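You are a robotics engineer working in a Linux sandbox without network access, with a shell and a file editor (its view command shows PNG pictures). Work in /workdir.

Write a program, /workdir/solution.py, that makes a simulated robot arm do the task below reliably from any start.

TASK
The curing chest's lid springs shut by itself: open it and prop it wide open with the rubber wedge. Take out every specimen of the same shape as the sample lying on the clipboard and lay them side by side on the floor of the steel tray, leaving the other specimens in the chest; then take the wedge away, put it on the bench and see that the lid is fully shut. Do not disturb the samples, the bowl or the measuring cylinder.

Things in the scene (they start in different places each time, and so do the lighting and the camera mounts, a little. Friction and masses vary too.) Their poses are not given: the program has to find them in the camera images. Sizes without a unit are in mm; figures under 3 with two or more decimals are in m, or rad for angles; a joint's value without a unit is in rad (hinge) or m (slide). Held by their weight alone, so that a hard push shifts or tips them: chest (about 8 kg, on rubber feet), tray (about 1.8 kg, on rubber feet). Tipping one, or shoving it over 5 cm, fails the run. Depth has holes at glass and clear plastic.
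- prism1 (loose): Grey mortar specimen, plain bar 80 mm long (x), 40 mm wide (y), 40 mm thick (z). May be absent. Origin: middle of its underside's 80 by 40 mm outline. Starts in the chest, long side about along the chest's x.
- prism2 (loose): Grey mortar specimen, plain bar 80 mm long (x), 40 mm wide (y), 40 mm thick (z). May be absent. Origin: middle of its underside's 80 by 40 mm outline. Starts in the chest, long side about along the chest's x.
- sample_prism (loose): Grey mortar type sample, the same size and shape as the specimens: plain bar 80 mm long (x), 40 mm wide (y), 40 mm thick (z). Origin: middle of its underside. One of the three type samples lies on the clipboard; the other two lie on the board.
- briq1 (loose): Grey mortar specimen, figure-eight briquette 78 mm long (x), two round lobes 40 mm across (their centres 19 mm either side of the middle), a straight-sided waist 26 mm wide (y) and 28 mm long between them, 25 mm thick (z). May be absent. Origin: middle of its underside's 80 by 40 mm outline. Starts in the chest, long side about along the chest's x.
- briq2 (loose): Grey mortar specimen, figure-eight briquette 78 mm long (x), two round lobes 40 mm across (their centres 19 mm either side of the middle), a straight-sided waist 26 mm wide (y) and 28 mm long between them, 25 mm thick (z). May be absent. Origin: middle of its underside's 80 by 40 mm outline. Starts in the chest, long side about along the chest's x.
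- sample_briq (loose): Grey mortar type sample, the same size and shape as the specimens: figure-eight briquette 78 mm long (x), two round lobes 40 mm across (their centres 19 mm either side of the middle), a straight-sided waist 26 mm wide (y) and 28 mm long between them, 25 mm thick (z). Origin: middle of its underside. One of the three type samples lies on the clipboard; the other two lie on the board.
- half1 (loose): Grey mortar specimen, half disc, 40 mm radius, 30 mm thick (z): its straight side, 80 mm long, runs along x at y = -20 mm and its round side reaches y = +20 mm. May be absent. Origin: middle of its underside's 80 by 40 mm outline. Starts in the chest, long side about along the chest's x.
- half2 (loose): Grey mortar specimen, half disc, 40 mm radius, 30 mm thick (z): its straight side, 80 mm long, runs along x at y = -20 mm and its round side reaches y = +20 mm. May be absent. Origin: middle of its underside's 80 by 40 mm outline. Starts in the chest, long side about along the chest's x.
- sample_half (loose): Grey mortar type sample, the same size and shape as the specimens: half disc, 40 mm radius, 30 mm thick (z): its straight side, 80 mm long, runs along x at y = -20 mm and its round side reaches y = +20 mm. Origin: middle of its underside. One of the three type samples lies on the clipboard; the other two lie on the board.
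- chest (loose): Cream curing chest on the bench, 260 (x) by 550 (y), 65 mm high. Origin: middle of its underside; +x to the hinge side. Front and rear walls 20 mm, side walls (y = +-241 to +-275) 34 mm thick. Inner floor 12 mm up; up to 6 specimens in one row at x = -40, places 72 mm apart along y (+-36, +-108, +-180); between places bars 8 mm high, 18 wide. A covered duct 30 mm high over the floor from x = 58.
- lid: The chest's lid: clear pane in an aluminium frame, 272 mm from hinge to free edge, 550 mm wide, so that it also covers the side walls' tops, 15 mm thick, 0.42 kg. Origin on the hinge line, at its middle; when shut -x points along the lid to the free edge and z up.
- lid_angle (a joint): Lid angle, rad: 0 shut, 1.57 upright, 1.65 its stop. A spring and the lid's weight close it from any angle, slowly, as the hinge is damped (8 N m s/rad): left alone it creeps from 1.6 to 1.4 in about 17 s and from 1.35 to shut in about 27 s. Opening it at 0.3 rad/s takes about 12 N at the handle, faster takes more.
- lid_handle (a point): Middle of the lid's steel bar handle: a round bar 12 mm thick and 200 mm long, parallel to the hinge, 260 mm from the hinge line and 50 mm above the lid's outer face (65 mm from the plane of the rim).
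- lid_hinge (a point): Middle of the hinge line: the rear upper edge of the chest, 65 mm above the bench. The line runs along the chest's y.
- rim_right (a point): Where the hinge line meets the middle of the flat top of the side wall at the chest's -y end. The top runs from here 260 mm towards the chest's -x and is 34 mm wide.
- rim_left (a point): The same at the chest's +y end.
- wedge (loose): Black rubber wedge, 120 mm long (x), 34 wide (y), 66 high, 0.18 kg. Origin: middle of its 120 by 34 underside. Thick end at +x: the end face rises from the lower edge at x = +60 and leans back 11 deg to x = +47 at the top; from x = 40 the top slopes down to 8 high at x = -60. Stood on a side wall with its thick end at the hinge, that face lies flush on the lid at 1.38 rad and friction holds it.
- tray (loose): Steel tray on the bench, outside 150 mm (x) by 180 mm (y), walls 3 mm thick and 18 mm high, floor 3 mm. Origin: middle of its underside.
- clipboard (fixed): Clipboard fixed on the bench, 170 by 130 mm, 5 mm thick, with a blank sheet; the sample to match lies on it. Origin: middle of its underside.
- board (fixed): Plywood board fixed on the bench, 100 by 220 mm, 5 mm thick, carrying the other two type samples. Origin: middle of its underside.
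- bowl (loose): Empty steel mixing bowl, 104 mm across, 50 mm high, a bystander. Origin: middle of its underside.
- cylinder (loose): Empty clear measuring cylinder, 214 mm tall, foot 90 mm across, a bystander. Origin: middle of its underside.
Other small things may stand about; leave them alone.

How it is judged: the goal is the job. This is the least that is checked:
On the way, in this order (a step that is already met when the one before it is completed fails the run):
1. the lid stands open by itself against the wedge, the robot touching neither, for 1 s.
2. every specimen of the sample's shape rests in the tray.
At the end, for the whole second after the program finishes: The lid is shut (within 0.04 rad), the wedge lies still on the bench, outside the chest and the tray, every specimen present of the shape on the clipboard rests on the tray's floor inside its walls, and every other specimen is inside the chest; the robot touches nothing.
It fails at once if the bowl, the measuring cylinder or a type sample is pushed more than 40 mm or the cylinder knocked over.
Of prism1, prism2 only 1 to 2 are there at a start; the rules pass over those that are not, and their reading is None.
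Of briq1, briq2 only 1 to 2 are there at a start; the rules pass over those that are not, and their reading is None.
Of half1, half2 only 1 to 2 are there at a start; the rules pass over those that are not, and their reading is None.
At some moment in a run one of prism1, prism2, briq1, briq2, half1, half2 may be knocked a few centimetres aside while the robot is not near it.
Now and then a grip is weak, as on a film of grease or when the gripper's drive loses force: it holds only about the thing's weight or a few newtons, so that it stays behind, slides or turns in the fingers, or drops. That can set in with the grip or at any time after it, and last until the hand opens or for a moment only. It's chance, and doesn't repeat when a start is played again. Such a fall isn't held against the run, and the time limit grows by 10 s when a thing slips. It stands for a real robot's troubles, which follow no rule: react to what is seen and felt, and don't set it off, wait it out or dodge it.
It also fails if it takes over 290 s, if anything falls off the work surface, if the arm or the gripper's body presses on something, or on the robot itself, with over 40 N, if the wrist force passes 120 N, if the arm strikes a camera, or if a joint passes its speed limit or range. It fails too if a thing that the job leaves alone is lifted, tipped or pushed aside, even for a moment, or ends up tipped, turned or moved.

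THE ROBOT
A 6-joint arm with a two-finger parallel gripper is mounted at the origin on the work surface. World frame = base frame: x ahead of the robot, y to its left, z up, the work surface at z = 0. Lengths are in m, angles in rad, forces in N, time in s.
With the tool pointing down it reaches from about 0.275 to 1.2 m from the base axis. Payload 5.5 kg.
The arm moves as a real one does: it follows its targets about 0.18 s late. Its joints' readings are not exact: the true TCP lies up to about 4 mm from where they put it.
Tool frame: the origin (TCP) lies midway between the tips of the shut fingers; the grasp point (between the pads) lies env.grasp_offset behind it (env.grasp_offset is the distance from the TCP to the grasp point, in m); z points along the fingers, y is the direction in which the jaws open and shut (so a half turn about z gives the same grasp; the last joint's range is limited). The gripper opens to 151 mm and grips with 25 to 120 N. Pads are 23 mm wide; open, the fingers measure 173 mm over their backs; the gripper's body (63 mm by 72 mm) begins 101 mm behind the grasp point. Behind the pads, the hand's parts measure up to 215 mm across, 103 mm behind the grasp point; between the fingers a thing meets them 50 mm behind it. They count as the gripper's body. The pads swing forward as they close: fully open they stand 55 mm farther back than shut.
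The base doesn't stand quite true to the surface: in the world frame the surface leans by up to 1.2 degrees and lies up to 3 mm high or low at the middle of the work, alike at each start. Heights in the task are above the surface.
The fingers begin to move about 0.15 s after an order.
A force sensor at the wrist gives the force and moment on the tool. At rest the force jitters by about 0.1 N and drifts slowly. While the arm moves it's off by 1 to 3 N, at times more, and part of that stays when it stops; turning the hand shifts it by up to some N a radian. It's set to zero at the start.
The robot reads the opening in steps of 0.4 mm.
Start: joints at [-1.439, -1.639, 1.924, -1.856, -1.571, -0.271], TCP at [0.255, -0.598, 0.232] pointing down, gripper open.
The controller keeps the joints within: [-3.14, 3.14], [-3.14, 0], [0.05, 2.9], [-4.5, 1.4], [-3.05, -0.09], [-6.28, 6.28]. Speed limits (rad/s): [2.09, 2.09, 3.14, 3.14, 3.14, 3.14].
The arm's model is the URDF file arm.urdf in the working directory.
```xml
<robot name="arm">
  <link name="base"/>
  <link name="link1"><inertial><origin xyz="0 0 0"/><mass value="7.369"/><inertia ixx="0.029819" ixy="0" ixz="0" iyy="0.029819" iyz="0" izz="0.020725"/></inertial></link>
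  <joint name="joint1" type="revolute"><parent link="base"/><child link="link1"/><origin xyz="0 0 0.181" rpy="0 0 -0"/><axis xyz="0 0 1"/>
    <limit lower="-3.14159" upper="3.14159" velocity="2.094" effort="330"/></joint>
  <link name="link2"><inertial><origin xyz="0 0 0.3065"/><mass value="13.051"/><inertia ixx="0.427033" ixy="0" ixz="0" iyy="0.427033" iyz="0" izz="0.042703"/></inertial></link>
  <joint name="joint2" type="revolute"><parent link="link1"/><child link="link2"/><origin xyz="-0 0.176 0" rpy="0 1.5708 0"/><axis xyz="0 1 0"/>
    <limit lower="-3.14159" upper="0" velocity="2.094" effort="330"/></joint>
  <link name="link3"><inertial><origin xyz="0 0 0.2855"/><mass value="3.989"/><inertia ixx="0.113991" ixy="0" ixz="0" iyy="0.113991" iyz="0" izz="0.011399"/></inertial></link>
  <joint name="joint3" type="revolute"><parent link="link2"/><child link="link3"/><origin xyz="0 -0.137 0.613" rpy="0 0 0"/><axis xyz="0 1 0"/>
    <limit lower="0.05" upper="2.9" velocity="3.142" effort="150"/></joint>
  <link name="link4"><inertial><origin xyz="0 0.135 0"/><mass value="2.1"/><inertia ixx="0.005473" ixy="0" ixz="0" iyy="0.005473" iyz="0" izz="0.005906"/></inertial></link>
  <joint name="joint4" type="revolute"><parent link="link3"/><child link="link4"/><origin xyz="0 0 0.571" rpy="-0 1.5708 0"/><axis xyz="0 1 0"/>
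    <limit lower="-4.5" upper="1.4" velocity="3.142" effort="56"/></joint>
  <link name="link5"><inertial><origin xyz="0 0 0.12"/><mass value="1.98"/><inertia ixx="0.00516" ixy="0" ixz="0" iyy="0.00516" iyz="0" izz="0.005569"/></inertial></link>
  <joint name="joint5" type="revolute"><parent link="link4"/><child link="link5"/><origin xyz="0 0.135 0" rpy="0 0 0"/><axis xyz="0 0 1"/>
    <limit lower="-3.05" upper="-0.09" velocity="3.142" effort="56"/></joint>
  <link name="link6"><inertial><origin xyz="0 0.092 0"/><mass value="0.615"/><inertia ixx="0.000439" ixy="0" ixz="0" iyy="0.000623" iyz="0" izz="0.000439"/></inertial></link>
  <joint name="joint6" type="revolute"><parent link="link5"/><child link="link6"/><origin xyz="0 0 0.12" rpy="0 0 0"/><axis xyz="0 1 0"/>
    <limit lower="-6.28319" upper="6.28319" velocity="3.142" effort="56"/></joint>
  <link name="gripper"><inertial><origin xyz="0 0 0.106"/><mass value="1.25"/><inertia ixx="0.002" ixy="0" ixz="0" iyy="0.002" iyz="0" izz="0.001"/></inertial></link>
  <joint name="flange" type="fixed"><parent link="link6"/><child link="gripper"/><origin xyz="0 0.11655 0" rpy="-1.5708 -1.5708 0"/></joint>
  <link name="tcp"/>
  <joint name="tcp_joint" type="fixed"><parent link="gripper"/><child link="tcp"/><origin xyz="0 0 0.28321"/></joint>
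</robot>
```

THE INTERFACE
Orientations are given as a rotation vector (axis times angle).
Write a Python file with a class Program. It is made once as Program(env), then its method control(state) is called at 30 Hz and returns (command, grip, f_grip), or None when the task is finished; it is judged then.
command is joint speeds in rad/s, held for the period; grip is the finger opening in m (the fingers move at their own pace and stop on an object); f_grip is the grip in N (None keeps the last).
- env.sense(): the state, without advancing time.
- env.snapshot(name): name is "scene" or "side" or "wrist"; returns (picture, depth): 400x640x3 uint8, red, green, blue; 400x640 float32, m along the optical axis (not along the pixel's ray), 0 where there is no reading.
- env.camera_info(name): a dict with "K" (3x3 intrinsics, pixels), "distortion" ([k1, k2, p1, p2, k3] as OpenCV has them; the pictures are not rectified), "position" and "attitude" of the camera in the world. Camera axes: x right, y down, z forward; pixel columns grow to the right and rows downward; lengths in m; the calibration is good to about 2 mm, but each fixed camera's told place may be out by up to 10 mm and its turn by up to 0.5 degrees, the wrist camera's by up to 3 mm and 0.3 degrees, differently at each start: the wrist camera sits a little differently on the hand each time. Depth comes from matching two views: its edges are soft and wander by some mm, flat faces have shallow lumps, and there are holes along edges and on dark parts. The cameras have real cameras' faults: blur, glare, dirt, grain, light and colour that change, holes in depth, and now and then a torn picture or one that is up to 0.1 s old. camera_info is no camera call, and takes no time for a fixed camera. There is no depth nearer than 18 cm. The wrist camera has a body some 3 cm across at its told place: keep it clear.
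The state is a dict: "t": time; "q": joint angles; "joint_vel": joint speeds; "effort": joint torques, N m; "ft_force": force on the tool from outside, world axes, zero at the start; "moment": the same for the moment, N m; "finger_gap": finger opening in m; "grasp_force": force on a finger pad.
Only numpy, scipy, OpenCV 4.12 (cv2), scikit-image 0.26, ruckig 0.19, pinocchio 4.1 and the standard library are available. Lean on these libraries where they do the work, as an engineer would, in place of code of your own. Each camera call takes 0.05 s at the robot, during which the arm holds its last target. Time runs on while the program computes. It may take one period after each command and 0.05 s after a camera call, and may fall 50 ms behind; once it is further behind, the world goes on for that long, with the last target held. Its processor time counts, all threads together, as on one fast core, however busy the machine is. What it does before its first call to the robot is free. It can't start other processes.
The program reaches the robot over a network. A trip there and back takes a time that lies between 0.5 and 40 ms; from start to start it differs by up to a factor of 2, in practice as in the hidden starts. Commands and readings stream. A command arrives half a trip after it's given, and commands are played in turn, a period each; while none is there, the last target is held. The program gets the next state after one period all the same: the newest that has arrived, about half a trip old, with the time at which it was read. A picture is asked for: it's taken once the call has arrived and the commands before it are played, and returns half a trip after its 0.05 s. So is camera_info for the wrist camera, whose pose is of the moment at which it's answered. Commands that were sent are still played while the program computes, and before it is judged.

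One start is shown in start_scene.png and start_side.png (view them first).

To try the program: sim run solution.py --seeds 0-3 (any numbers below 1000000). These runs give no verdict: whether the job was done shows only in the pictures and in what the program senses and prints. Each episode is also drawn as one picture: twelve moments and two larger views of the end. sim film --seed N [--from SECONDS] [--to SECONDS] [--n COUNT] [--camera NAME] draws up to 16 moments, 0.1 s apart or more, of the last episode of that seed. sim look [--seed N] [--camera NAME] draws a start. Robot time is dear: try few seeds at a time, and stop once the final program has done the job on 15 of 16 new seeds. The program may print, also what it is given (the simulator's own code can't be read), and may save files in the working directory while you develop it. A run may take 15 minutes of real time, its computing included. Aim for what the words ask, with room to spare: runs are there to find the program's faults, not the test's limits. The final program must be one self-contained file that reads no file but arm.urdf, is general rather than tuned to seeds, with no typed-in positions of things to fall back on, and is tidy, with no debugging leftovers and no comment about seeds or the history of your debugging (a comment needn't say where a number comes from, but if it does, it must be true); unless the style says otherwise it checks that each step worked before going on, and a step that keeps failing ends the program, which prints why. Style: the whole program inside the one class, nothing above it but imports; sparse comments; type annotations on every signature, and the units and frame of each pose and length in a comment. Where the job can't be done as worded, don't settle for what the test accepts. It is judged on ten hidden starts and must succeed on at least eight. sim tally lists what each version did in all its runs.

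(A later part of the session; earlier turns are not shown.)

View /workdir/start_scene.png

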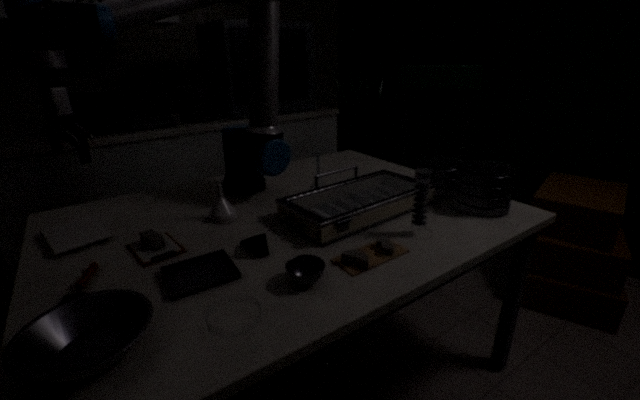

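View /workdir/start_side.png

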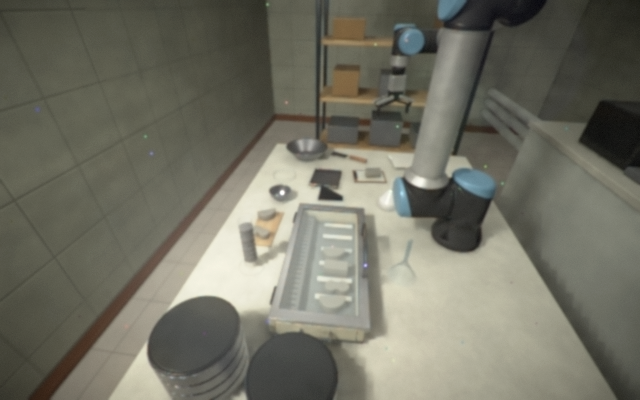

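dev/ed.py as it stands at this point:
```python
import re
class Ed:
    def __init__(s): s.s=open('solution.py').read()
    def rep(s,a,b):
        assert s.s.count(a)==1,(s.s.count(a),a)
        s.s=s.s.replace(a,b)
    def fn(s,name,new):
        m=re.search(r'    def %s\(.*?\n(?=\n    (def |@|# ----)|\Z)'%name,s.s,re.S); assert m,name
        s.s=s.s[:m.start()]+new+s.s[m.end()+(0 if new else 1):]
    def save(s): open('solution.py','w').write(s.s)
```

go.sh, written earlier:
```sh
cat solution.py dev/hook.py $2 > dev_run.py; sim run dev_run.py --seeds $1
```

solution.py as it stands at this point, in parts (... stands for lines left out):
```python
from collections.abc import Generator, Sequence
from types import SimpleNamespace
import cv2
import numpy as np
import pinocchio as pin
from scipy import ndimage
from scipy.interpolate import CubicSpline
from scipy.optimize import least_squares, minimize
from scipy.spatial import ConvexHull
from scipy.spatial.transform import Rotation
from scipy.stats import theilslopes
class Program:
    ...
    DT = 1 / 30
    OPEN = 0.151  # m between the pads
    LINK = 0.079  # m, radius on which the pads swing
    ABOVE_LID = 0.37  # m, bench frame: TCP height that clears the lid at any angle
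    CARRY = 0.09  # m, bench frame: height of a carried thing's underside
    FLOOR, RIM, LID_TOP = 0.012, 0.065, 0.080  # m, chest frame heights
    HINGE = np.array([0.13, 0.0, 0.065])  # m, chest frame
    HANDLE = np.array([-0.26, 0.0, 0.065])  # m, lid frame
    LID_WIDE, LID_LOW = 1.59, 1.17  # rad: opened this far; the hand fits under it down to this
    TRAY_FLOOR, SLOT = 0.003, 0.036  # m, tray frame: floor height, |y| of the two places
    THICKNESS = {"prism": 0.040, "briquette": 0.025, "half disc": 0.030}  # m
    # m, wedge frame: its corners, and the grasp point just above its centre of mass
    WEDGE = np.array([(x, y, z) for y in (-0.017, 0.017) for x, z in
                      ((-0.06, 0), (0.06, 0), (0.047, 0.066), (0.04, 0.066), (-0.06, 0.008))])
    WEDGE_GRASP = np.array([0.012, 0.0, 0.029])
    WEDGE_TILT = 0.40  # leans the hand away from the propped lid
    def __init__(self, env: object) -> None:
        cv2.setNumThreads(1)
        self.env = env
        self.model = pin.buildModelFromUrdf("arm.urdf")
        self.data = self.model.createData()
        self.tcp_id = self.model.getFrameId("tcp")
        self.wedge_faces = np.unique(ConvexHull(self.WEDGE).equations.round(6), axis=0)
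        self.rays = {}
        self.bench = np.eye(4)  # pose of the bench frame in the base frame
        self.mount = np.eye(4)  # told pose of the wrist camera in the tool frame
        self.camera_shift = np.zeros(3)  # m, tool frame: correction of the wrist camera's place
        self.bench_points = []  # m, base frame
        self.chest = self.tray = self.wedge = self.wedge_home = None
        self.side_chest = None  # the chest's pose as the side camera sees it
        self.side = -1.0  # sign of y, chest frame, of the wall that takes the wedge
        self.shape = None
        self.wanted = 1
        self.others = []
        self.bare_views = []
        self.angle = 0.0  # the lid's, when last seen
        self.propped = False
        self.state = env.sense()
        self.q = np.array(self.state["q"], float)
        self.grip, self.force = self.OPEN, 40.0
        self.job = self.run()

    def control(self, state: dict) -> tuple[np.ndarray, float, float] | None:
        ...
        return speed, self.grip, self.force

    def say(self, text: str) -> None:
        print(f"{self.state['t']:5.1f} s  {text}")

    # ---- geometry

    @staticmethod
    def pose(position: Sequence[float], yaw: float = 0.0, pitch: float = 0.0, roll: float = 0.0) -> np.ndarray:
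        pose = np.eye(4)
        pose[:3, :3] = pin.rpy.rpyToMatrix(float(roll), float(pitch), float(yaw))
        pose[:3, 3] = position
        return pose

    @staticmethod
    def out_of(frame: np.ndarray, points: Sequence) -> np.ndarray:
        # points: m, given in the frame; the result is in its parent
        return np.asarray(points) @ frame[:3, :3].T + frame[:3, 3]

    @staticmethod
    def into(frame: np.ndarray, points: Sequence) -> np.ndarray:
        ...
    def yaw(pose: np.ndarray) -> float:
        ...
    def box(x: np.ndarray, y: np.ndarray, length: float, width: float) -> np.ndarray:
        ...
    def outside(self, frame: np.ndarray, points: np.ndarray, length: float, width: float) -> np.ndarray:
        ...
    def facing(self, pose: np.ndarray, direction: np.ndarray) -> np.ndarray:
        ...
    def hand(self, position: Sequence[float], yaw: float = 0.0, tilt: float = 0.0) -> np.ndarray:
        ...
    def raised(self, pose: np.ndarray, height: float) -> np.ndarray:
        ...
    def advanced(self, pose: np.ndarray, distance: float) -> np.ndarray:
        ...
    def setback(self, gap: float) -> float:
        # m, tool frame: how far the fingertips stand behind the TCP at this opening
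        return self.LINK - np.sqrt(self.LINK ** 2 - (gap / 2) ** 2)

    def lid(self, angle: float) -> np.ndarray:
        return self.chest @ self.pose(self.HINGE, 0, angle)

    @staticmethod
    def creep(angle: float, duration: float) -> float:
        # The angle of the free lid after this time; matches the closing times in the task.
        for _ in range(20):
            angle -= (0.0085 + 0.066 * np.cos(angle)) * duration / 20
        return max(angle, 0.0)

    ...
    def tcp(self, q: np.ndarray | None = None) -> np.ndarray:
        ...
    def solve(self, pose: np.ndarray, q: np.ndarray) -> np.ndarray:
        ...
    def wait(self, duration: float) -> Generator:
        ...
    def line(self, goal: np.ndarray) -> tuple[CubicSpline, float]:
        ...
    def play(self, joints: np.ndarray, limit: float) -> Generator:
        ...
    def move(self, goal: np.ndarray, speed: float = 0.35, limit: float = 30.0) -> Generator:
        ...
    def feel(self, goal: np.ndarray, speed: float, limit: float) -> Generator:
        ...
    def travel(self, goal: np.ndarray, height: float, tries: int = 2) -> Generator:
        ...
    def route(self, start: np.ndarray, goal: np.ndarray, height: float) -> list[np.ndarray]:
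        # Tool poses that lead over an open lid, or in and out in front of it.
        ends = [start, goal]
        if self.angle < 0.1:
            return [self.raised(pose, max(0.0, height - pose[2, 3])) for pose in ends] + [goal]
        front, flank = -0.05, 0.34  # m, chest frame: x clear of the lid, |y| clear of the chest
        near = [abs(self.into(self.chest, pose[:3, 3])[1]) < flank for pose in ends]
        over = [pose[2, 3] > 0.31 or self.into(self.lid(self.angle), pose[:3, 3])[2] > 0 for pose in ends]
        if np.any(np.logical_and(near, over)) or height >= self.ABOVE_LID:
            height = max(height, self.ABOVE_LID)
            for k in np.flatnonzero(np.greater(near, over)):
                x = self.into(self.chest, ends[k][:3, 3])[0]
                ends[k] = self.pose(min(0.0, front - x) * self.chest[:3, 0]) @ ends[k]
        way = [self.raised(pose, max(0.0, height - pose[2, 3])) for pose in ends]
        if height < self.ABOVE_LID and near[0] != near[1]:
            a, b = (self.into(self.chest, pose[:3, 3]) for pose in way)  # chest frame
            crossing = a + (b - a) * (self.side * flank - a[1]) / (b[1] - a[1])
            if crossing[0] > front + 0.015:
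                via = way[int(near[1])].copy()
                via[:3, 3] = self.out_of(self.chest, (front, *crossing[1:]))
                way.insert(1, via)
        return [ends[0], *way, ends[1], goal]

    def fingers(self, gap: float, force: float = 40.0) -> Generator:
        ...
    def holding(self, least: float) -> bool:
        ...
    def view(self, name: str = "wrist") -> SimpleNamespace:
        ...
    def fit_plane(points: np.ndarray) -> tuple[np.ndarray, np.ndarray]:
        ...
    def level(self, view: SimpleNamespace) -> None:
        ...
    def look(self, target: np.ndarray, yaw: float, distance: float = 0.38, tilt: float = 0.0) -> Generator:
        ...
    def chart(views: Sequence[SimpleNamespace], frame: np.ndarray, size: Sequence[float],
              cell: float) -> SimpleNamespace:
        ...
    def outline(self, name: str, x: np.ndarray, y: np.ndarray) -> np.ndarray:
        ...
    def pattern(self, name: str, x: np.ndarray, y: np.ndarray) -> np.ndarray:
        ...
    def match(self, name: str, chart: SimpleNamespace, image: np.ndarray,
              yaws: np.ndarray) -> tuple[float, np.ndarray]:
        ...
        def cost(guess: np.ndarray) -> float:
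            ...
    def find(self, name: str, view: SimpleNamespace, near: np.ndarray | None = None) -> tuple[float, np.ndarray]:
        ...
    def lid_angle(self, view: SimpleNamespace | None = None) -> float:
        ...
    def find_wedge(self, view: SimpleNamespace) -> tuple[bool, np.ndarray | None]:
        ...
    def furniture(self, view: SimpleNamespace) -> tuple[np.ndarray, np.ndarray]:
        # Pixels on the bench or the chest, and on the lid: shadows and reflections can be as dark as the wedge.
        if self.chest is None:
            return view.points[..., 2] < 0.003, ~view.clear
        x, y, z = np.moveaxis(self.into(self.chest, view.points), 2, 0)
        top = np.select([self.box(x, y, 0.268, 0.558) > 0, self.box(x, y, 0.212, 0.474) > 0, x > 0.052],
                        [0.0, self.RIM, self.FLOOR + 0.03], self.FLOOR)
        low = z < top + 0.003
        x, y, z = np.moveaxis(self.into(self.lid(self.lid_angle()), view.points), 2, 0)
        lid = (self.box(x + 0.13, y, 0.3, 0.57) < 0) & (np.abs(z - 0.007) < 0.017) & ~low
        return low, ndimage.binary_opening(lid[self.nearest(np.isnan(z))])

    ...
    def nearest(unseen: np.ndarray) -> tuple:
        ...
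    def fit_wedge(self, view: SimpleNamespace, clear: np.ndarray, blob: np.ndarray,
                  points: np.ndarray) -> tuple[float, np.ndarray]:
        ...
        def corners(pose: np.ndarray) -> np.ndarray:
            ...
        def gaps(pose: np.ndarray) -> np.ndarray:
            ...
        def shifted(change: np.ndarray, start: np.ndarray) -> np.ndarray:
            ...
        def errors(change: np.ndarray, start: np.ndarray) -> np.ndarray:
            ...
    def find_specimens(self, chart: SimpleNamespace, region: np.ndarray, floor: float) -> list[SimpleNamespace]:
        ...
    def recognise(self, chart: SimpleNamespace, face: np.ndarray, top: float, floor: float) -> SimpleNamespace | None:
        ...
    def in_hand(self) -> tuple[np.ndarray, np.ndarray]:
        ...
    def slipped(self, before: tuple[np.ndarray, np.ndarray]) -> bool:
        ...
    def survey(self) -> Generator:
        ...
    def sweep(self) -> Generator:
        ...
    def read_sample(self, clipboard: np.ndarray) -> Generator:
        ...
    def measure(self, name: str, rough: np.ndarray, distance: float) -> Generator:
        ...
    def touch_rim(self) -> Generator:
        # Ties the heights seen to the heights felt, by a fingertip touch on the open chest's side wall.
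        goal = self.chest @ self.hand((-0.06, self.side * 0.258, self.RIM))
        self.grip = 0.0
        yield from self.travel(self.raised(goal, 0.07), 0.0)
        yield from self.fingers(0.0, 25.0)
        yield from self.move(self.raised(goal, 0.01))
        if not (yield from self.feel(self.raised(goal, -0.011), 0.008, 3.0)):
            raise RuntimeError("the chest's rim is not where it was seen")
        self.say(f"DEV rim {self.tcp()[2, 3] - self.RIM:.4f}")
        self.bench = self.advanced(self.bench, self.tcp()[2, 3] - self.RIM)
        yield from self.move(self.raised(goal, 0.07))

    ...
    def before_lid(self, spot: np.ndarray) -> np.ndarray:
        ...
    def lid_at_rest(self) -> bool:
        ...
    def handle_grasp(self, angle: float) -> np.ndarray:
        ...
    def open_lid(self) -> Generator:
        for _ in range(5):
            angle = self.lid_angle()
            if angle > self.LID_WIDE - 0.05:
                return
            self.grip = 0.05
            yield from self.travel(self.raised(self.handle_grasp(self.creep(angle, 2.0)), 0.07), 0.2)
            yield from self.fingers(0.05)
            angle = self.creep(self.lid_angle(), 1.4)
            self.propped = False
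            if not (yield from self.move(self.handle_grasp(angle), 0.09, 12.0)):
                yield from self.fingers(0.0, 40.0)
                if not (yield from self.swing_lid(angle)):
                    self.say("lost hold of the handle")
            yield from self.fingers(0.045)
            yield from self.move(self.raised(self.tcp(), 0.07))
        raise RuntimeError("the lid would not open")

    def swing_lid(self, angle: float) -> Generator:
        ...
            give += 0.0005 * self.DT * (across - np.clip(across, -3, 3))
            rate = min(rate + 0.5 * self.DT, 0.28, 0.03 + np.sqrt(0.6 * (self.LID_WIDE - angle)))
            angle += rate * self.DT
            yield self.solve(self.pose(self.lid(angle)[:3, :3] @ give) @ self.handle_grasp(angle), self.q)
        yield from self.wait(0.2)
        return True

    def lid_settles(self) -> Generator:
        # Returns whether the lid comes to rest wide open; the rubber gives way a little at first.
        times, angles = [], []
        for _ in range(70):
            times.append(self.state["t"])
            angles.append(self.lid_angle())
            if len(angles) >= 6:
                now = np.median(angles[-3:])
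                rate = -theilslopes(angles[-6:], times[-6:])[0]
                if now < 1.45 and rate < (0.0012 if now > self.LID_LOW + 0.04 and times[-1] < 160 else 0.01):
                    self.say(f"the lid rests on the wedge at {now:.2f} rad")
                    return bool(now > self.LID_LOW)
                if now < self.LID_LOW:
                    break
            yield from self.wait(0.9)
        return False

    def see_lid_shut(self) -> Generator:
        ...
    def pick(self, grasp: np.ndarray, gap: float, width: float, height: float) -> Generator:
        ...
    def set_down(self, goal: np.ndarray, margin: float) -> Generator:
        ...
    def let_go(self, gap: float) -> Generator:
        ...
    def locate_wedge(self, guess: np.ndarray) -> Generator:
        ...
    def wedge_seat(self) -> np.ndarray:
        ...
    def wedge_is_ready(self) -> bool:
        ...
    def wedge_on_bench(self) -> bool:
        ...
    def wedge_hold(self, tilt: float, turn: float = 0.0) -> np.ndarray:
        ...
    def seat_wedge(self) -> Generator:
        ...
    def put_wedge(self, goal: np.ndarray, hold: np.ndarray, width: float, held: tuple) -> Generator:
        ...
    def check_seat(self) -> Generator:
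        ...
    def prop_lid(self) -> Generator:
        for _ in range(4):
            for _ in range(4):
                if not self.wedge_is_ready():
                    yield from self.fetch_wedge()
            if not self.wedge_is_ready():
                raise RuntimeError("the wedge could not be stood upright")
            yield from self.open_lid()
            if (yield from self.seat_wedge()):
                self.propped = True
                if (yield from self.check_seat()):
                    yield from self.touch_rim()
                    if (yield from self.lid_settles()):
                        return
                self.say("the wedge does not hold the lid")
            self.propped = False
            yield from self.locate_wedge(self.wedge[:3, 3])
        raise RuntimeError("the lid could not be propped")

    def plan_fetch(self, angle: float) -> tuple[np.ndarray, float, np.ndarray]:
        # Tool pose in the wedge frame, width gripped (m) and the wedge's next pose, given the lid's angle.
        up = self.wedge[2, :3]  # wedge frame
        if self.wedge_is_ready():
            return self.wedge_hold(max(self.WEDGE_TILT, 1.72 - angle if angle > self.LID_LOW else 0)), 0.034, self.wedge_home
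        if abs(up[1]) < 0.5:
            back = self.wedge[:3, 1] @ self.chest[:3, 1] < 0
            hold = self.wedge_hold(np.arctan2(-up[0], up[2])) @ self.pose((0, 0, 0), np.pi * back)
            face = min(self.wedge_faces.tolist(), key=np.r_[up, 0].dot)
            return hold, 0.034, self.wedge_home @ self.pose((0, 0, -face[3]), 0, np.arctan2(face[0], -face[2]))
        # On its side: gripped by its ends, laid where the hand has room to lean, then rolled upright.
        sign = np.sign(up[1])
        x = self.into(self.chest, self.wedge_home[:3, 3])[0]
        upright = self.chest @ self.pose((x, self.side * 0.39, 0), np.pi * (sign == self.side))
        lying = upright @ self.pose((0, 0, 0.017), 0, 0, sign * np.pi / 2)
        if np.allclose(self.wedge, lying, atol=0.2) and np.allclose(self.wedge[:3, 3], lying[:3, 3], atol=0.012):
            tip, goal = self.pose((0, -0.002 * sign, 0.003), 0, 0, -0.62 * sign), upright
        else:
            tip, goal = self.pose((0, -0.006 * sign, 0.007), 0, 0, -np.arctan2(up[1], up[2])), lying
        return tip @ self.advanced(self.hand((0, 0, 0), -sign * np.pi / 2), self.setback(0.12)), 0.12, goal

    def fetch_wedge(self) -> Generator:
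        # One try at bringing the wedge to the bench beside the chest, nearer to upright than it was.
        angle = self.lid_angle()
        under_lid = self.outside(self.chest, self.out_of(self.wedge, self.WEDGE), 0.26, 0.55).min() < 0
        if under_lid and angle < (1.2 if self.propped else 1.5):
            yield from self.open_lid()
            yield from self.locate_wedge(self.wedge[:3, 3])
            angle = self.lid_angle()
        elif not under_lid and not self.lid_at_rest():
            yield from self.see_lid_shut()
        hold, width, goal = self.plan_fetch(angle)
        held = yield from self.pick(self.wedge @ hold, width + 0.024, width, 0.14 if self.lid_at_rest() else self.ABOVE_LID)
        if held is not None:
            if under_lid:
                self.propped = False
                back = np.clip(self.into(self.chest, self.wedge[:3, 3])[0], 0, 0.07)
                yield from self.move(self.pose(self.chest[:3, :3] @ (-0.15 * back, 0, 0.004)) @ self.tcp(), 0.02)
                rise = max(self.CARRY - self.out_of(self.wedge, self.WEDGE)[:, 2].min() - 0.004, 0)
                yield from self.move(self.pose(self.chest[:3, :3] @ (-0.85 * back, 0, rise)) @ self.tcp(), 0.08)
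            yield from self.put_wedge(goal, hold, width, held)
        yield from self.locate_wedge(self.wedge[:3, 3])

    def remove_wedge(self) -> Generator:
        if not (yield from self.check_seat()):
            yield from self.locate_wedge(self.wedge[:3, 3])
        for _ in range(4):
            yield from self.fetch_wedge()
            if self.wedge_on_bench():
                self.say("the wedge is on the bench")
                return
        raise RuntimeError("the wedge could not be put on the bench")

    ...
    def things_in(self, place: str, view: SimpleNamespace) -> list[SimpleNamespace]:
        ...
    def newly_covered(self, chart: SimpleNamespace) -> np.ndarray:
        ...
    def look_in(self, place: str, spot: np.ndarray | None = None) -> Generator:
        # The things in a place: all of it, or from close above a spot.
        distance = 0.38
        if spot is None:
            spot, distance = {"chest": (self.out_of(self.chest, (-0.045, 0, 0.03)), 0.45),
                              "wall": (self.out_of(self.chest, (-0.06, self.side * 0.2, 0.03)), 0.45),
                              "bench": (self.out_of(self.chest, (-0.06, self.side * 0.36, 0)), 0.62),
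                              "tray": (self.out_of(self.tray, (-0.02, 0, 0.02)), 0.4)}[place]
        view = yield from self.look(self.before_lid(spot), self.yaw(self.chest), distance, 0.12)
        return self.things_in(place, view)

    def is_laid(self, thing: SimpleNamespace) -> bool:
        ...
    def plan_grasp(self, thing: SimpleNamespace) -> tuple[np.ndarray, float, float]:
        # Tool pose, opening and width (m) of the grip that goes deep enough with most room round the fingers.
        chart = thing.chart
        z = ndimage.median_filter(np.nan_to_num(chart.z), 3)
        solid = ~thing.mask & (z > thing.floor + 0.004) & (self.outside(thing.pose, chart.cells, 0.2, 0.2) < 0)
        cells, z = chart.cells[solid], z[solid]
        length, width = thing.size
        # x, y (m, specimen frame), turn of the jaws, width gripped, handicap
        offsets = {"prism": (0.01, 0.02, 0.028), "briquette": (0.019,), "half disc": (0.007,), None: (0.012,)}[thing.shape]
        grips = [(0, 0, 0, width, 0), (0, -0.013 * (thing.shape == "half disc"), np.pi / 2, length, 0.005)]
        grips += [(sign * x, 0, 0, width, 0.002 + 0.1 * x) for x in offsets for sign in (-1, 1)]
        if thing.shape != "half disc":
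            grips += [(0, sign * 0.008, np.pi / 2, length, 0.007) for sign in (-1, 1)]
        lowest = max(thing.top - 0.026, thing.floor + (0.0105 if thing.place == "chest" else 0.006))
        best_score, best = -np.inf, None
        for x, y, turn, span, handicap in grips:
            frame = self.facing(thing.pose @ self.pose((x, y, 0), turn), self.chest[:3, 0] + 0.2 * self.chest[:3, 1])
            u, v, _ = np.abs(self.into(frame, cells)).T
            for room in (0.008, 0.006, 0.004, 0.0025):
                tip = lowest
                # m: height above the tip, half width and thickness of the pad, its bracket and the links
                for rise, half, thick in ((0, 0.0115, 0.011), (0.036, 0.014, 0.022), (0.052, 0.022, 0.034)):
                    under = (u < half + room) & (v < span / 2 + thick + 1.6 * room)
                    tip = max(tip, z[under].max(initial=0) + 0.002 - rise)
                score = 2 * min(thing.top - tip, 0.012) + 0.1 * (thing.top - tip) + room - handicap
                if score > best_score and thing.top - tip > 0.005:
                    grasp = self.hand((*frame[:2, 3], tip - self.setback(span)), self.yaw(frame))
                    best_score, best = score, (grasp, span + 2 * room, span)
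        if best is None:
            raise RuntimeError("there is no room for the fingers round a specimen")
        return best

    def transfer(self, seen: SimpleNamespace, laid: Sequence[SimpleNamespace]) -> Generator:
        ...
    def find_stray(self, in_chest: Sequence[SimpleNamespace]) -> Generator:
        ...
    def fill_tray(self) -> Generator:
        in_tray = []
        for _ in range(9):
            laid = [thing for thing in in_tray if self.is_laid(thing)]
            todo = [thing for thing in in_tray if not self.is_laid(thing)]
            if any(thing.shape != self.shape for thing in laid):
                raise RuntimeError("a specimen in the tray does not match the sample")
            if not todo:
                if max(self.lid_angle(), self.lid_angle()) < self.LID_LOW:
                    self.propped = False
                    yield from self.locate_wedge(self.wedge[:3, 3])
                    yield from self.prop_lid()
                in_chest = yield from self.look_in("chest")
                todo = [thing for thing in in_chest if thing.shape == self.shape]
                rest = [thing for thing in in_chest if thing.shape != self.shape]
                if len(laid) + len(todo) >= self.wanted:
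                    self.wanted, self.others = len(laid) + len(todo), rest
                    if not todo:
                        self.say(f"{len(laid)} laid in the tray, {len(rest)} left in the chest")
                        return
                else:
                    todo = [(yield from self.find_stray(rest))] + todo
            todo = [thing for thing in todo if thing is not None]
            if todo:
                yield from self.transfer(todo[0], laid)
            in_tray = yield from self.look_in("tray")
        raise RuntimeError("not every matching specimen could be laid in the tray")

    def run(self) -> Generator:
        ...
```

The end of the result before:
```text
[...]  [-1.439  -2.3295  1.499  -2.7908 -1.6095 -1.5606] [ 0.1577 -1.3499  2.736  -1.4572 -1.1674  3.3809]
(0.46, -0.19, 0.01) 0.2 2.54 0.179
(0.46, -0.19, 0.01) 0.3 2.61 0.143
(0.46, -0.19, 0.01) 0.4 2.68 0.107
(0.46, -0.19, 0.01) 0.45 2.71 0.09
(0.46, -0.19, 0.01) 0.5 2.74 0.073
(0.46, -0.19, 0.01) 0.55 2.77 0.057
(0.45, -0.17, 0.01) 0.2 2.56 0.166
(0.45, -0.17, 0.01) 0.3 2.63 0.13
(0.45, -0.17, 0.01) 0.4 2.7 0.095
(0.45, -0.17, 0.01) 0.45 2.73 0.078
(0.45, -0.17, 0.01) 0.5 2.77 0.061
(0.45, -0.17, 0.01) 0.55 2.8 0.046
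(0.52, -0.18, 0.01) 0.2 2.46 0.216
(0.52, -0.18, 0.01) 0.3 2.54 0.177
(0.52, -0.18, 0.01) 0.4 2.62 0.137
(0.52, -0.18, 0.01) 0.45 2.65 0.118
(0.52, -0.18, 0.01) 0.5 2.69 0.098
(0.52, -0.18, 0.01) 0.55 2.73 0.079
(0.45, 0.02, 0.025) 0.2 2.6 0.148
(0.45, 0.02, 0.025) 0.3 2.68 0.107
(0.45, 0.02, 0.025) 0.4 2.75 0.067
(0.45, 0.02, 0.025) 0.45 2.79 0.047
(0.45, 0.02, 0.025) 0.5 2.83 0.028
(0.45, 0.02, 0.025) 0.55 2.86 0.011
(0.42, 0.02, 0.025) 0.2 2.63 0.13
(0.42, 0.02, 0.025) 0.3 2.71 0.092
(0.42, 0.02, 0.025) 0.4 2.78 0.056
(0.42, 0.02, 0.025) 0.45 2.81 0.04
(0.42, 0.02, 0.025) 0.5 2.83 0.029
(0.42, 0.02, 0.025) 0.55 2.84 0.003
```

```bash
cd /workdir; cat > dev/e7.py <<'E'
from ed import *
e=Ed()
e.rep("    LID_WIDE, LID_LOW = 1.59, 1.17  # rad: opened this far; the hand fits under it down to this\n",
"    LID_WIDE = 1.59  # rad\n    WEDGE_ROOM, SPECIMEN_ROOM = 1.17, 0.88  # rad: least lid angles at which the hand can reach them\n")
e.rep("        self.propped = False\n        self.state","        self.propped = False\n        self.sag = 0.0  # rad/s at which the propped lid pushes the wedge out\n        self.rim_touched = False\n        self.state")
e.rep("        front, flank = -0.05, 0.34  # m, chest frame: x clear of the lid, |y| clear of the chest\n",
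"        front, flank = min(-0.05, self.lid_edge()[0] - 0.07), 0.34  # m, chest frame: x and |y| clear of the lid\n")
e.rep("""    @staticmethod
    def creep(""","    def creep(")
e.fn('creep','''    def lid_ahead(self, duration: float) -> float:
        # The lid's angle this long after it was last seen; the free rate matches the task's closing times.
        angle = self.angle
        for _ in range(20):
            angle -= (self.sag if self.propped else 0.0085 + 0.066 * np.cos(angle)) * duration / 20
        return max(angle, min(self.angle, 0.0))

    def lid_edge(self) -> tuple[float, float]:
        # m, chest frame: x and z that the free edge may reach while the hand is under it
        angle = max(self.lid_ahead(11.0), self.SPECIMEN_ROOM)
        return self.HINGE[0] - 0.272 * np.cos(angle), self.HINGE[2] + 0.272 * np.sin(angle)

    def lean(self, spot: np.ndarray) -> float:
        # The tilt that keeps the hand off the open lid while it grips and lifts at the spot.
        x, y, _ = self.into(self.chest, spot)
        if self.angle < 0.1 or abs(y) > 0.4:
            return 0.0
        edge_x, edge_z = self.lid_edge()
        rise, room = edge_z - np.array([0.025, 0.105]), np.array([0.062, 0.054])  # m: gripping, lifted
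        return max(0.0, np.max(np.arctan2(x - edge_x, rise) + np.arcsin(room / np.hypot(x - edge_x, rise))))
''')
e.rep("self.creep(angle, 2.0)","self.lid_ahead(2.0)")
e.rep("""            angle = self.creep(self.lid_angle(), 1.4)
""","""            self.lid_angle()
            angle = self.lid_ahead(1.4)
""")
e.rep("""            angle = self.lid_angle()
            if angle > self.LID_WIDE - 0.05:
""","""            if self.lid_angle() > self.LID_WIDE - 0.06:
""")
e.fn('lid_settles','''    def lid_settles(self, patient: bool) -> Generator:
        # Returns whether the wedge holds the lid. It is pushed out some way before friction stops it;
        # unless patient, a slow slide will do.
        times, angles = [], []
        for _ in range(70):
            times.append(self.state["t"])
            angles.append(self.lid_angle())
            if len(angles) >= 6:
                now = np.median(angles[-3:])
                self.sag = max(0.0, -theilslopes(angles[-6:], times[-6:])[0])
                if now < self.SPECIMEN_ROOM + 0.02:
                    break
                if now < 1.42 and self.sag < (0.0012 if patient else 0.01 if now > 1.3 else 0.02):
                    self.say(f"the lid rests on the wedge at {now:.2f} rad, sinking {self.sag:.3f} rad/s")
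                    return True
            yield from self.wait(0.9)
        return False
''')
e.fn('prop_lid','''    def prop_lid(self, patient: bool) -> Generator:
        for _ in range(4):
            for _ in range(5):
                if not self.wedge_is_ready():
                    yield from self.fetch_wedge()
            if not self.wedge_is_ready():
                raise RuntimeError("the wedge could not be stood upright")
            yield from self.open_lid()
            if self.wedge[2, 3] > 0.05:
                yield from self.check_seat()
            self.propped = (yield from self.seat_wedge()) and (yield from self.check_seat())
            if not self.propped:
                self.say("the wedge is not at its seat")
                yield from self.locate_wedge(self.wedge[:3, 3])
                continue
            if not self.rim_touched:
                yield from self.touch_rim()
            yield from self.travel(self.chest @ self.hand((-0.12, self.side * 0.22, 0.17)), 0.0)
            if (yield from self.lid_settles(patient and self.state["t"] < 130)):
                return
            self.say("the lid pushes the wedge out")
            patient = False
        raise RuntimeError("the lid could not be propped")
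''')
e.rep("""        yield from self.move(self.raised(goal, 0.07))
""","""        self.rim_touched = True
        yield from self.move(self.raised(goal, 0.04))
""")
e.rep("angle < (1.2 if self.propped else 1.5)","angle < (self.WEDGE_ROOM - 0.02 if self.propped else 1.42)")
e.rep("max(self.WEDGE_TILT, 1.72 - angle if angle > self.LID_LOW else 0)","max(self.WEDGE_TILT, self.propped * (1.68 - angle))")
e.rep("""        if not (yield from self.check_seat()):
            yield from self.locate_wedge""","""        self.lid_angle()
        if self.lid_ahead(7.0) < self.WEDGE_ROOM:
            yield from self.open_lid()
        if not (yield from self.check_seat()):
            yield from self.locate_wedge""")
e.rep("""        view = yield from self.look(self.before_lid(spot), self.yaw(self.chest), distance, 0.12)
""","""        spot = self.before_lid(spot)
        view = yield from self.look(spot, self.yaw(self.chest), distance, np.clip(self.lean(spot), 0.12, 0.28) * (distance < 0.6))
""")
e.rep("""        best_score, best = -np.inf, None
        for x, y, turn""","""        tilt = self.lean(thing.pose[:3, 3])
        lean = self.pose((0, 0, 0), self.yaw(self.chest), -tilt) @ self.pose((0, 0, 0), -self.yaw(self.chest))
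        best_score, best = -np.inf, None
        for x, y, turn""")
e.rep("""            u, v, _ = np.abs(self.into(frame, cells)).T
""","""            attitude = lean @ self.hand((0, 0, 0), self.yaw(frame))
            if abs(attitude[2, 1]) > 0.12:
                continue
            handicap += 0.02 * abs(attitude[2, 1])
""")
e.rep("""                    under = (u""","""                    u, v, _ = np.abs(self.into(frame, cells + rise * attitude[:3, 2])).T
                    under = (u""")
e.rep("""                    grasp = self.hand((*frame[:2, 3], tip - self.setback(span)), self.yaw(frame))
""","""                    pads = self.pose((*frame[:2, 3], tip + 0.006 + 0.0115 * abs(attitude[2, 0]))) @ attitude
                    grasp = self.advanced(pads, 0.006 + self.setback(span))
""")
e.rep("""                if max(self.lid_angle(), self.lid_angle()) < self.LID_LOW:
                    self.propped = False
                    yield from self.locate_wedge(self.wedge[:3, 3])
                    yield from self.prop_lid()
""","""                self.lid_angle()
                if self.lid_ahead(11.0) < self.SPECIMEN_ROOM:
                    yield from self.prop_lid(patient=False)
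""")
e.fn('run','''    def check_tray(self) -> Generator:
        for _ in range(3):
            in_tray = yield from self.look_in("tray")
            laid = [thing for thing in in_tray if self.is_laid(thing)]
            if len(laid) == self.wanted:
                return
            todo = [thing for thing in in_tray if not self.is_laid(thing)] or (yield from self.look_in("bench"))
            if todo:
                yield from self.transfer(todo[0], laid)
        raise RuntimeError("the specimens no longer lie side by side in the tray")

    def run(self) -> Generator:
        yield from self.survey()
        yield from self.prop_lid(patient=True)
        yield from self.fill_tray()
        yield from self.remove_wedge()
        yield from self.see_lid_shut()
        yield from self.check_tray()
        self.say("done: specimens in the tray, wedge on the bench, lid shut")
''')
e.save()
E
python3 dev/e7.py; time sh dev/go.sh 8,11,12
```

```text
seed 8: ran (170.01 s, 1.35 s of it while the program computed)
  peaks (forces smoothed over 0.04 s; joint_speed as a share of its limit): {'wrist_N': 24.88, 'joint_speed': 0.61}
  printed:
    data/re468d8
      1.8 s    v1 wedge 0.89 [ 448.9 -188.8    0.4   -3.3   -0.    -0.2]
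      7.2 s  the sample is a half disc
     13.1 s    v10 wedge 0.95 [ -95.8 -432.9    0.1   -8.7   -0.2    0. ]
     34.8 s  DEV touch z [0.0013 0.0001 0.0031]
     40.2 s  DEV seat -0.0035 -0.0005 -0.0005 0.001 0.96 3655
     44.1 s  DEV rim 0.0000
     73.0 s  the lid rests on the wedge at 1.04 rad, sinking 0.001 rad/s
     74.7 s    v49 chest: pris 0.89 (-50 -109 13 -2) l0.01; briq 0.86 (-46 36 12 -0) l0.01; briq 0.87 (-40 111 13 -2) l0.01; half 0.88 (-28 189 12 -2) l0.01
     76.2 s    v50 chest: briq 0.87 (-47 37 13 -2) l0.02; briq 0.88 (-41 111 13 -4) l0.01; half 0.90 (-28 188 13 -0) l0.01; None 0.00 (-42 -95 12 161) l1.00
     76.2 s  DEV grasp [0.0017 0.     0.0126] 0.056 0.04
     80.0 s  the specimen slipped in the fingers
     84.7 s  DEV down 0.0008
     90.4 s    v54 tray: 
     93.5 s    v56 chest: pris 0.89 (-50 -108 13 -0) l0.00; briq 0.87 (-48 36 12 -0) l0.01; briq 0.88 (-40 111 12 -2) l0.01; half 0.88 (-28 188 12 -0) l0.01
     94.9 s    v57 chest: briq 0.86 (-47 37 13 -3) l0.01; briq 0.88 (-41 111 13 -3) l0.02; half 0.89 (-28 188 13 -0) l0.01; None 0.00 (-40 -97 12 157) l1.00
     94.9 s  DEV grasp [0.0017 0.     0.0137] 0.056 0.04
    104.4 s  DEV down -0.0004
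    107.5 s    v61 tray: half 0.89 (-2 -36 4 0) l0.01
    110.6 s    v63 chest: pris 0.89 (-50 -109 13 -2) l0.00; briq 0.87 (-46 36 13 -0) l0.00; briq 0.88 (-40 111 12 -2) l0.00
    110.6 s  1 laid in the tray, 3 left in the chest
    123.0 s  DEV seat -0.0293 -0.0004 -0.0009 -0.014 0.94 4097
    125.6 s    v71 wedge 0.84 [  42.  -258.6   64.9   -1.4   -0.     0.1]
    138.9 s    v77 wedge 0.91 [ -95.1 -433.4   -0.2   -0.4   -0.6    0. ]
    138.9 s  the wedge is on the bench
    168.5 s    v106 tray: half 0.89 (-1 -37 4 -2) l0.01
    168.5 s  done: specimens in the tray, wedge on the bench, lid shut
    shift [ 0.0027  0.0002 -0.    ] bench [ 0.   0.   5.   0.   0.3 -0.7] chest [512.5 250.3   0.    4.5  -0.    0. ] tray [ 584.  -384.1    0.    -2.     0.     0. ]
    lid 11:-0.020 13:-0.021 16:-0.020 24:1.565 45:1.327 50:1.267 55:1.205 60:1.138 64:1.075 69:1.040 73:1.036 90:1.036 108:1.038 111:1.039 114:1.038 119:1.566 123:1.533 126:1.505 136:1.371 139:1.305 142:1.227 147:1.066 152:0.837 156:0.556 161:0.234 166:-0.018
seed 11: ran (150.8 s, 1.06 s of it while the program computed)
  peaks (forces smoothed over 0.04 s; joint_speed as a share of its limit): {'wrist_N': 32.17, 'joint_speed': 0.61}
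  printed:
    data/r52acb0
      1.8 s    v1 wedge 0.88 [ 520.2 -184.3   -0.9   -0.3   -0.4    0.3]
      7.1 s  the sample is a half disc
     12.8 s    v10 wedge 0.96 [  62.1 -402.1    0.1    6.2   -0.2    0. ]
     33.4 s  DEV touch z [-0.0023  0.0001  0.0018]
     38.9 s  DEV seat -0.0035 -0.0004 -0.0011 -0.018 0.96 3705
     42.4 s  DEV rim 0.0027
     72.3 s  the lid rests on the wedge at 1.06 rad, sinking 0.001 rad/s
     74.0 s    v50 chest: half 0.89 (-49 40 13 0) l0.01; briq 0.87 (-49 179 12 -2) l0.02; pris 0.90 (-44 -108 13 -0) l0.01; briq 0.86 (10 -175 12 2) l0.02
     75.1 s    v51 chest: half 0.88 (-48 40 13 -0) l0.02; briq 0.87 (-50 180 13 -0) l0.01; pris 0.89 (-44 -107 13 2) l0.01; briq 0.86 (9 -175 12 4) l0.02
     75.1 s  DEV grasp [0.0006 0.     0.0093] 0.056 0.04
     84.0 s  DEV down 0.0005
     87.1 s    v55 tray: half 0.88 (-2 -37 4 2) l0.01
     90.3 s    v57 chest: briq 0.86 (-50 180 13 0) l0.02; pris 0.90 (-44 -108 13 -0) l0.00; briq 0.85 (11 -176 12 3) l0.01
     90.3 s  1 laid in the tray, 3 left in the chest
    102.8 s  DEV seat -0.0287 -0.0004 -0.0011 -0.020 0.95 4063
    105.4 s    v65 wedge 0.91 [  43.3 -258.5   65.1    1.1   -0.1    0.1]
    119.0 s    v71 wedge 0.91 [  62.7 -401.8    0.4   -1.3   -0.6    0.1]
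    119.0 s  the wedge is on the bench
    149.3 s    v101 tray: half 0.89 (-2 -37 4 2) l0.01
    149.3 s  done: specimens in the tray, wedge on the bench, lid shut
    shift [ 0.004  -0.0022 -0.    ] bench [ 0.   0.   5.2  0.   0.4 -0.7] chest [507.  221.1   0.   -5.9   0.    0. ] tray [ 563.3 -363.2    0.    -5.8    0.     0. ]
    lid 11:-0.018 13:-0.018 15:-0.018 24:1.581 43:1.338 48:1.282 53:1.223 58:1.154 63:1.094 68:1.059 72:1.056 87:1.059 90:1.057 93:1.055 98:1.587 103:1.544 105:1.518 116:1.356 119:1.290 122:1.219 127:1.081 132:0.869 137:0.586 141:0.257 147:-0.017
seed 12: ran (123.09 s, 1.7 s of it while the program computed)
  peaks (forces smoothed over 0.04 s; joint_speed as a share of its limit): {'wrist_N': 30.24, 'joint_speed': 0.61}
  printed:
    data/r5c7e31
      1.8 s    v1 wedge 0.87 [ 520.5 -178.8   -1.3    0.5   -0.     0.5]
      7.2 s  the sample is a briquette
     13.3 s    v10 wedge 0.94 [  41.4 -424.7   -0.1    5.3   -0.3   -0.1]
     34.2 s  DEV touch z [-0.0016  0.0001  0.0018]
     39.7 s  DEV seat -0.0043 0.0001 -0.0004 -0.011 0.95 2714
     44.0 s  DEV rim -0.0032
     49.9 s  the lid rests on the wedge at 1.35 rad, sinking 0.000 rad/s
     51.5 s    v25 chest: briq 0.87 (-52 112 12 5) l0.01; half 0.88 (-52 -105 12 3) l0.01; pris 0.89 (-44 179 12 2) l0.01; half 0.88 (-40 -177 12 2) l0.01; briq 0.87 (-36 34 12 0) l0.01; pris 0.89 (16 -30 12 0) l0.01
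     52.9 s    v26 chest: briq 0.89 (-52 112 13 -0) l0.01; half 0.86 (-52 -105 13 4) l0.03; pris 0.90 (-44 181 13 3) l0.01; half 0.87 (-37 -175 12 -6) l0.02; briq 0.88 (-37 36 12 0) l0.01; half 0.70 (4 -28 22 180) l0.00
     52.9 s  DEV grasp [0.     0.     0.0084] 0.056 0.04
     61.9 s  DEV down 0.0001
     65.1 s    v30 tray: briq 0.89 (-0 -36 4 0) l0.01
     68.3 s    v32 chest: half 0.89 (-52 -105 12 2) l0.01; pris 0.89 (-44 179 13 2) l0.03; half 0.89 (-38 -178 12 -0) l0.01; briq 0.86 (-36 35 12 2) l0.00; pris 0.90 (16 -29 12 2) l0.01
     69.4 s    v33 chest: half 0.88 (-52 -105 13 2) l0.02; pris 0.89 (-44 180 13 3) l0.00; half 0.87 (-38 -176 12 -0) l0.02; briq 0.88 (-36 36 13 0) l0.01; pris 0.90 (16 -28 12 -0) l0.02
     69.4 s  DEV grasp [0.    0.    0.008] 0.052000000000000005 0.04
     78.0 s  DEV down 0.0002
     81.1 s    v37 tray: briq 0.89 (0 -36 4 0) l0.01; briq 0.89 (-2 34 4 -0) l0.01
     84.3 s    v39 chest: half 0.88 (-52 -105 12 3) l0.01; pris 0.89 (-44 179 13 3) l0.02; half 0.88 (-39 -176 12 0) l0.01; pris 0.90 (16 -28 12 0) l0.02
     84.3 s  2 laid in the tray, 4 left in the chest
     86.1 s  DEV seat -0.0044 -0.0005 -0.0008 -0.008 0.95 3255
     98.8 s    v47 wedge 0.94 [  43.4 -426.6   -0.7    0.6   -0.6    0.1]
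     98.8 s  the wedge is on the bench
    121.6 s    v69 tray: briq 0.89 (-0 -36 4 -0) l0.01; briq 0.88 (-2 34 4 -0) l0.01
    121.6 s  done: specimens in the tray, wedge on the bench, lid shut
    shift [-0.      0.0004 -0.    ] bench [-0.  -0.   3.5  0.   0.2 -0.7] chest [512.5 247.5   0.   -4.2   0.    0. ] tray [ 570.4 -390.6    0.    -5.9    0.     0. ]
    lid 11:-0.021 13:-0.017 16:-0.017 25:1.586 45:1.352 50:1.355 65:1.353 81:1.352 84:1.352 86:1.355 96:1.202 99:1.104 101:1.027 106:0.789 111:0.484 115:0.149 119:-0.019
seed 8 drawn, picture: /workdir/pics/film_21_8.png
seed 11 drawn, picture: /workdir/pics/film_21_11.png
seed 12 drawn, picture: /workdir/pics/film_21_12.png
3 run

real	10m6.276s
user	0m0.079s
sys	0m0.015s
```

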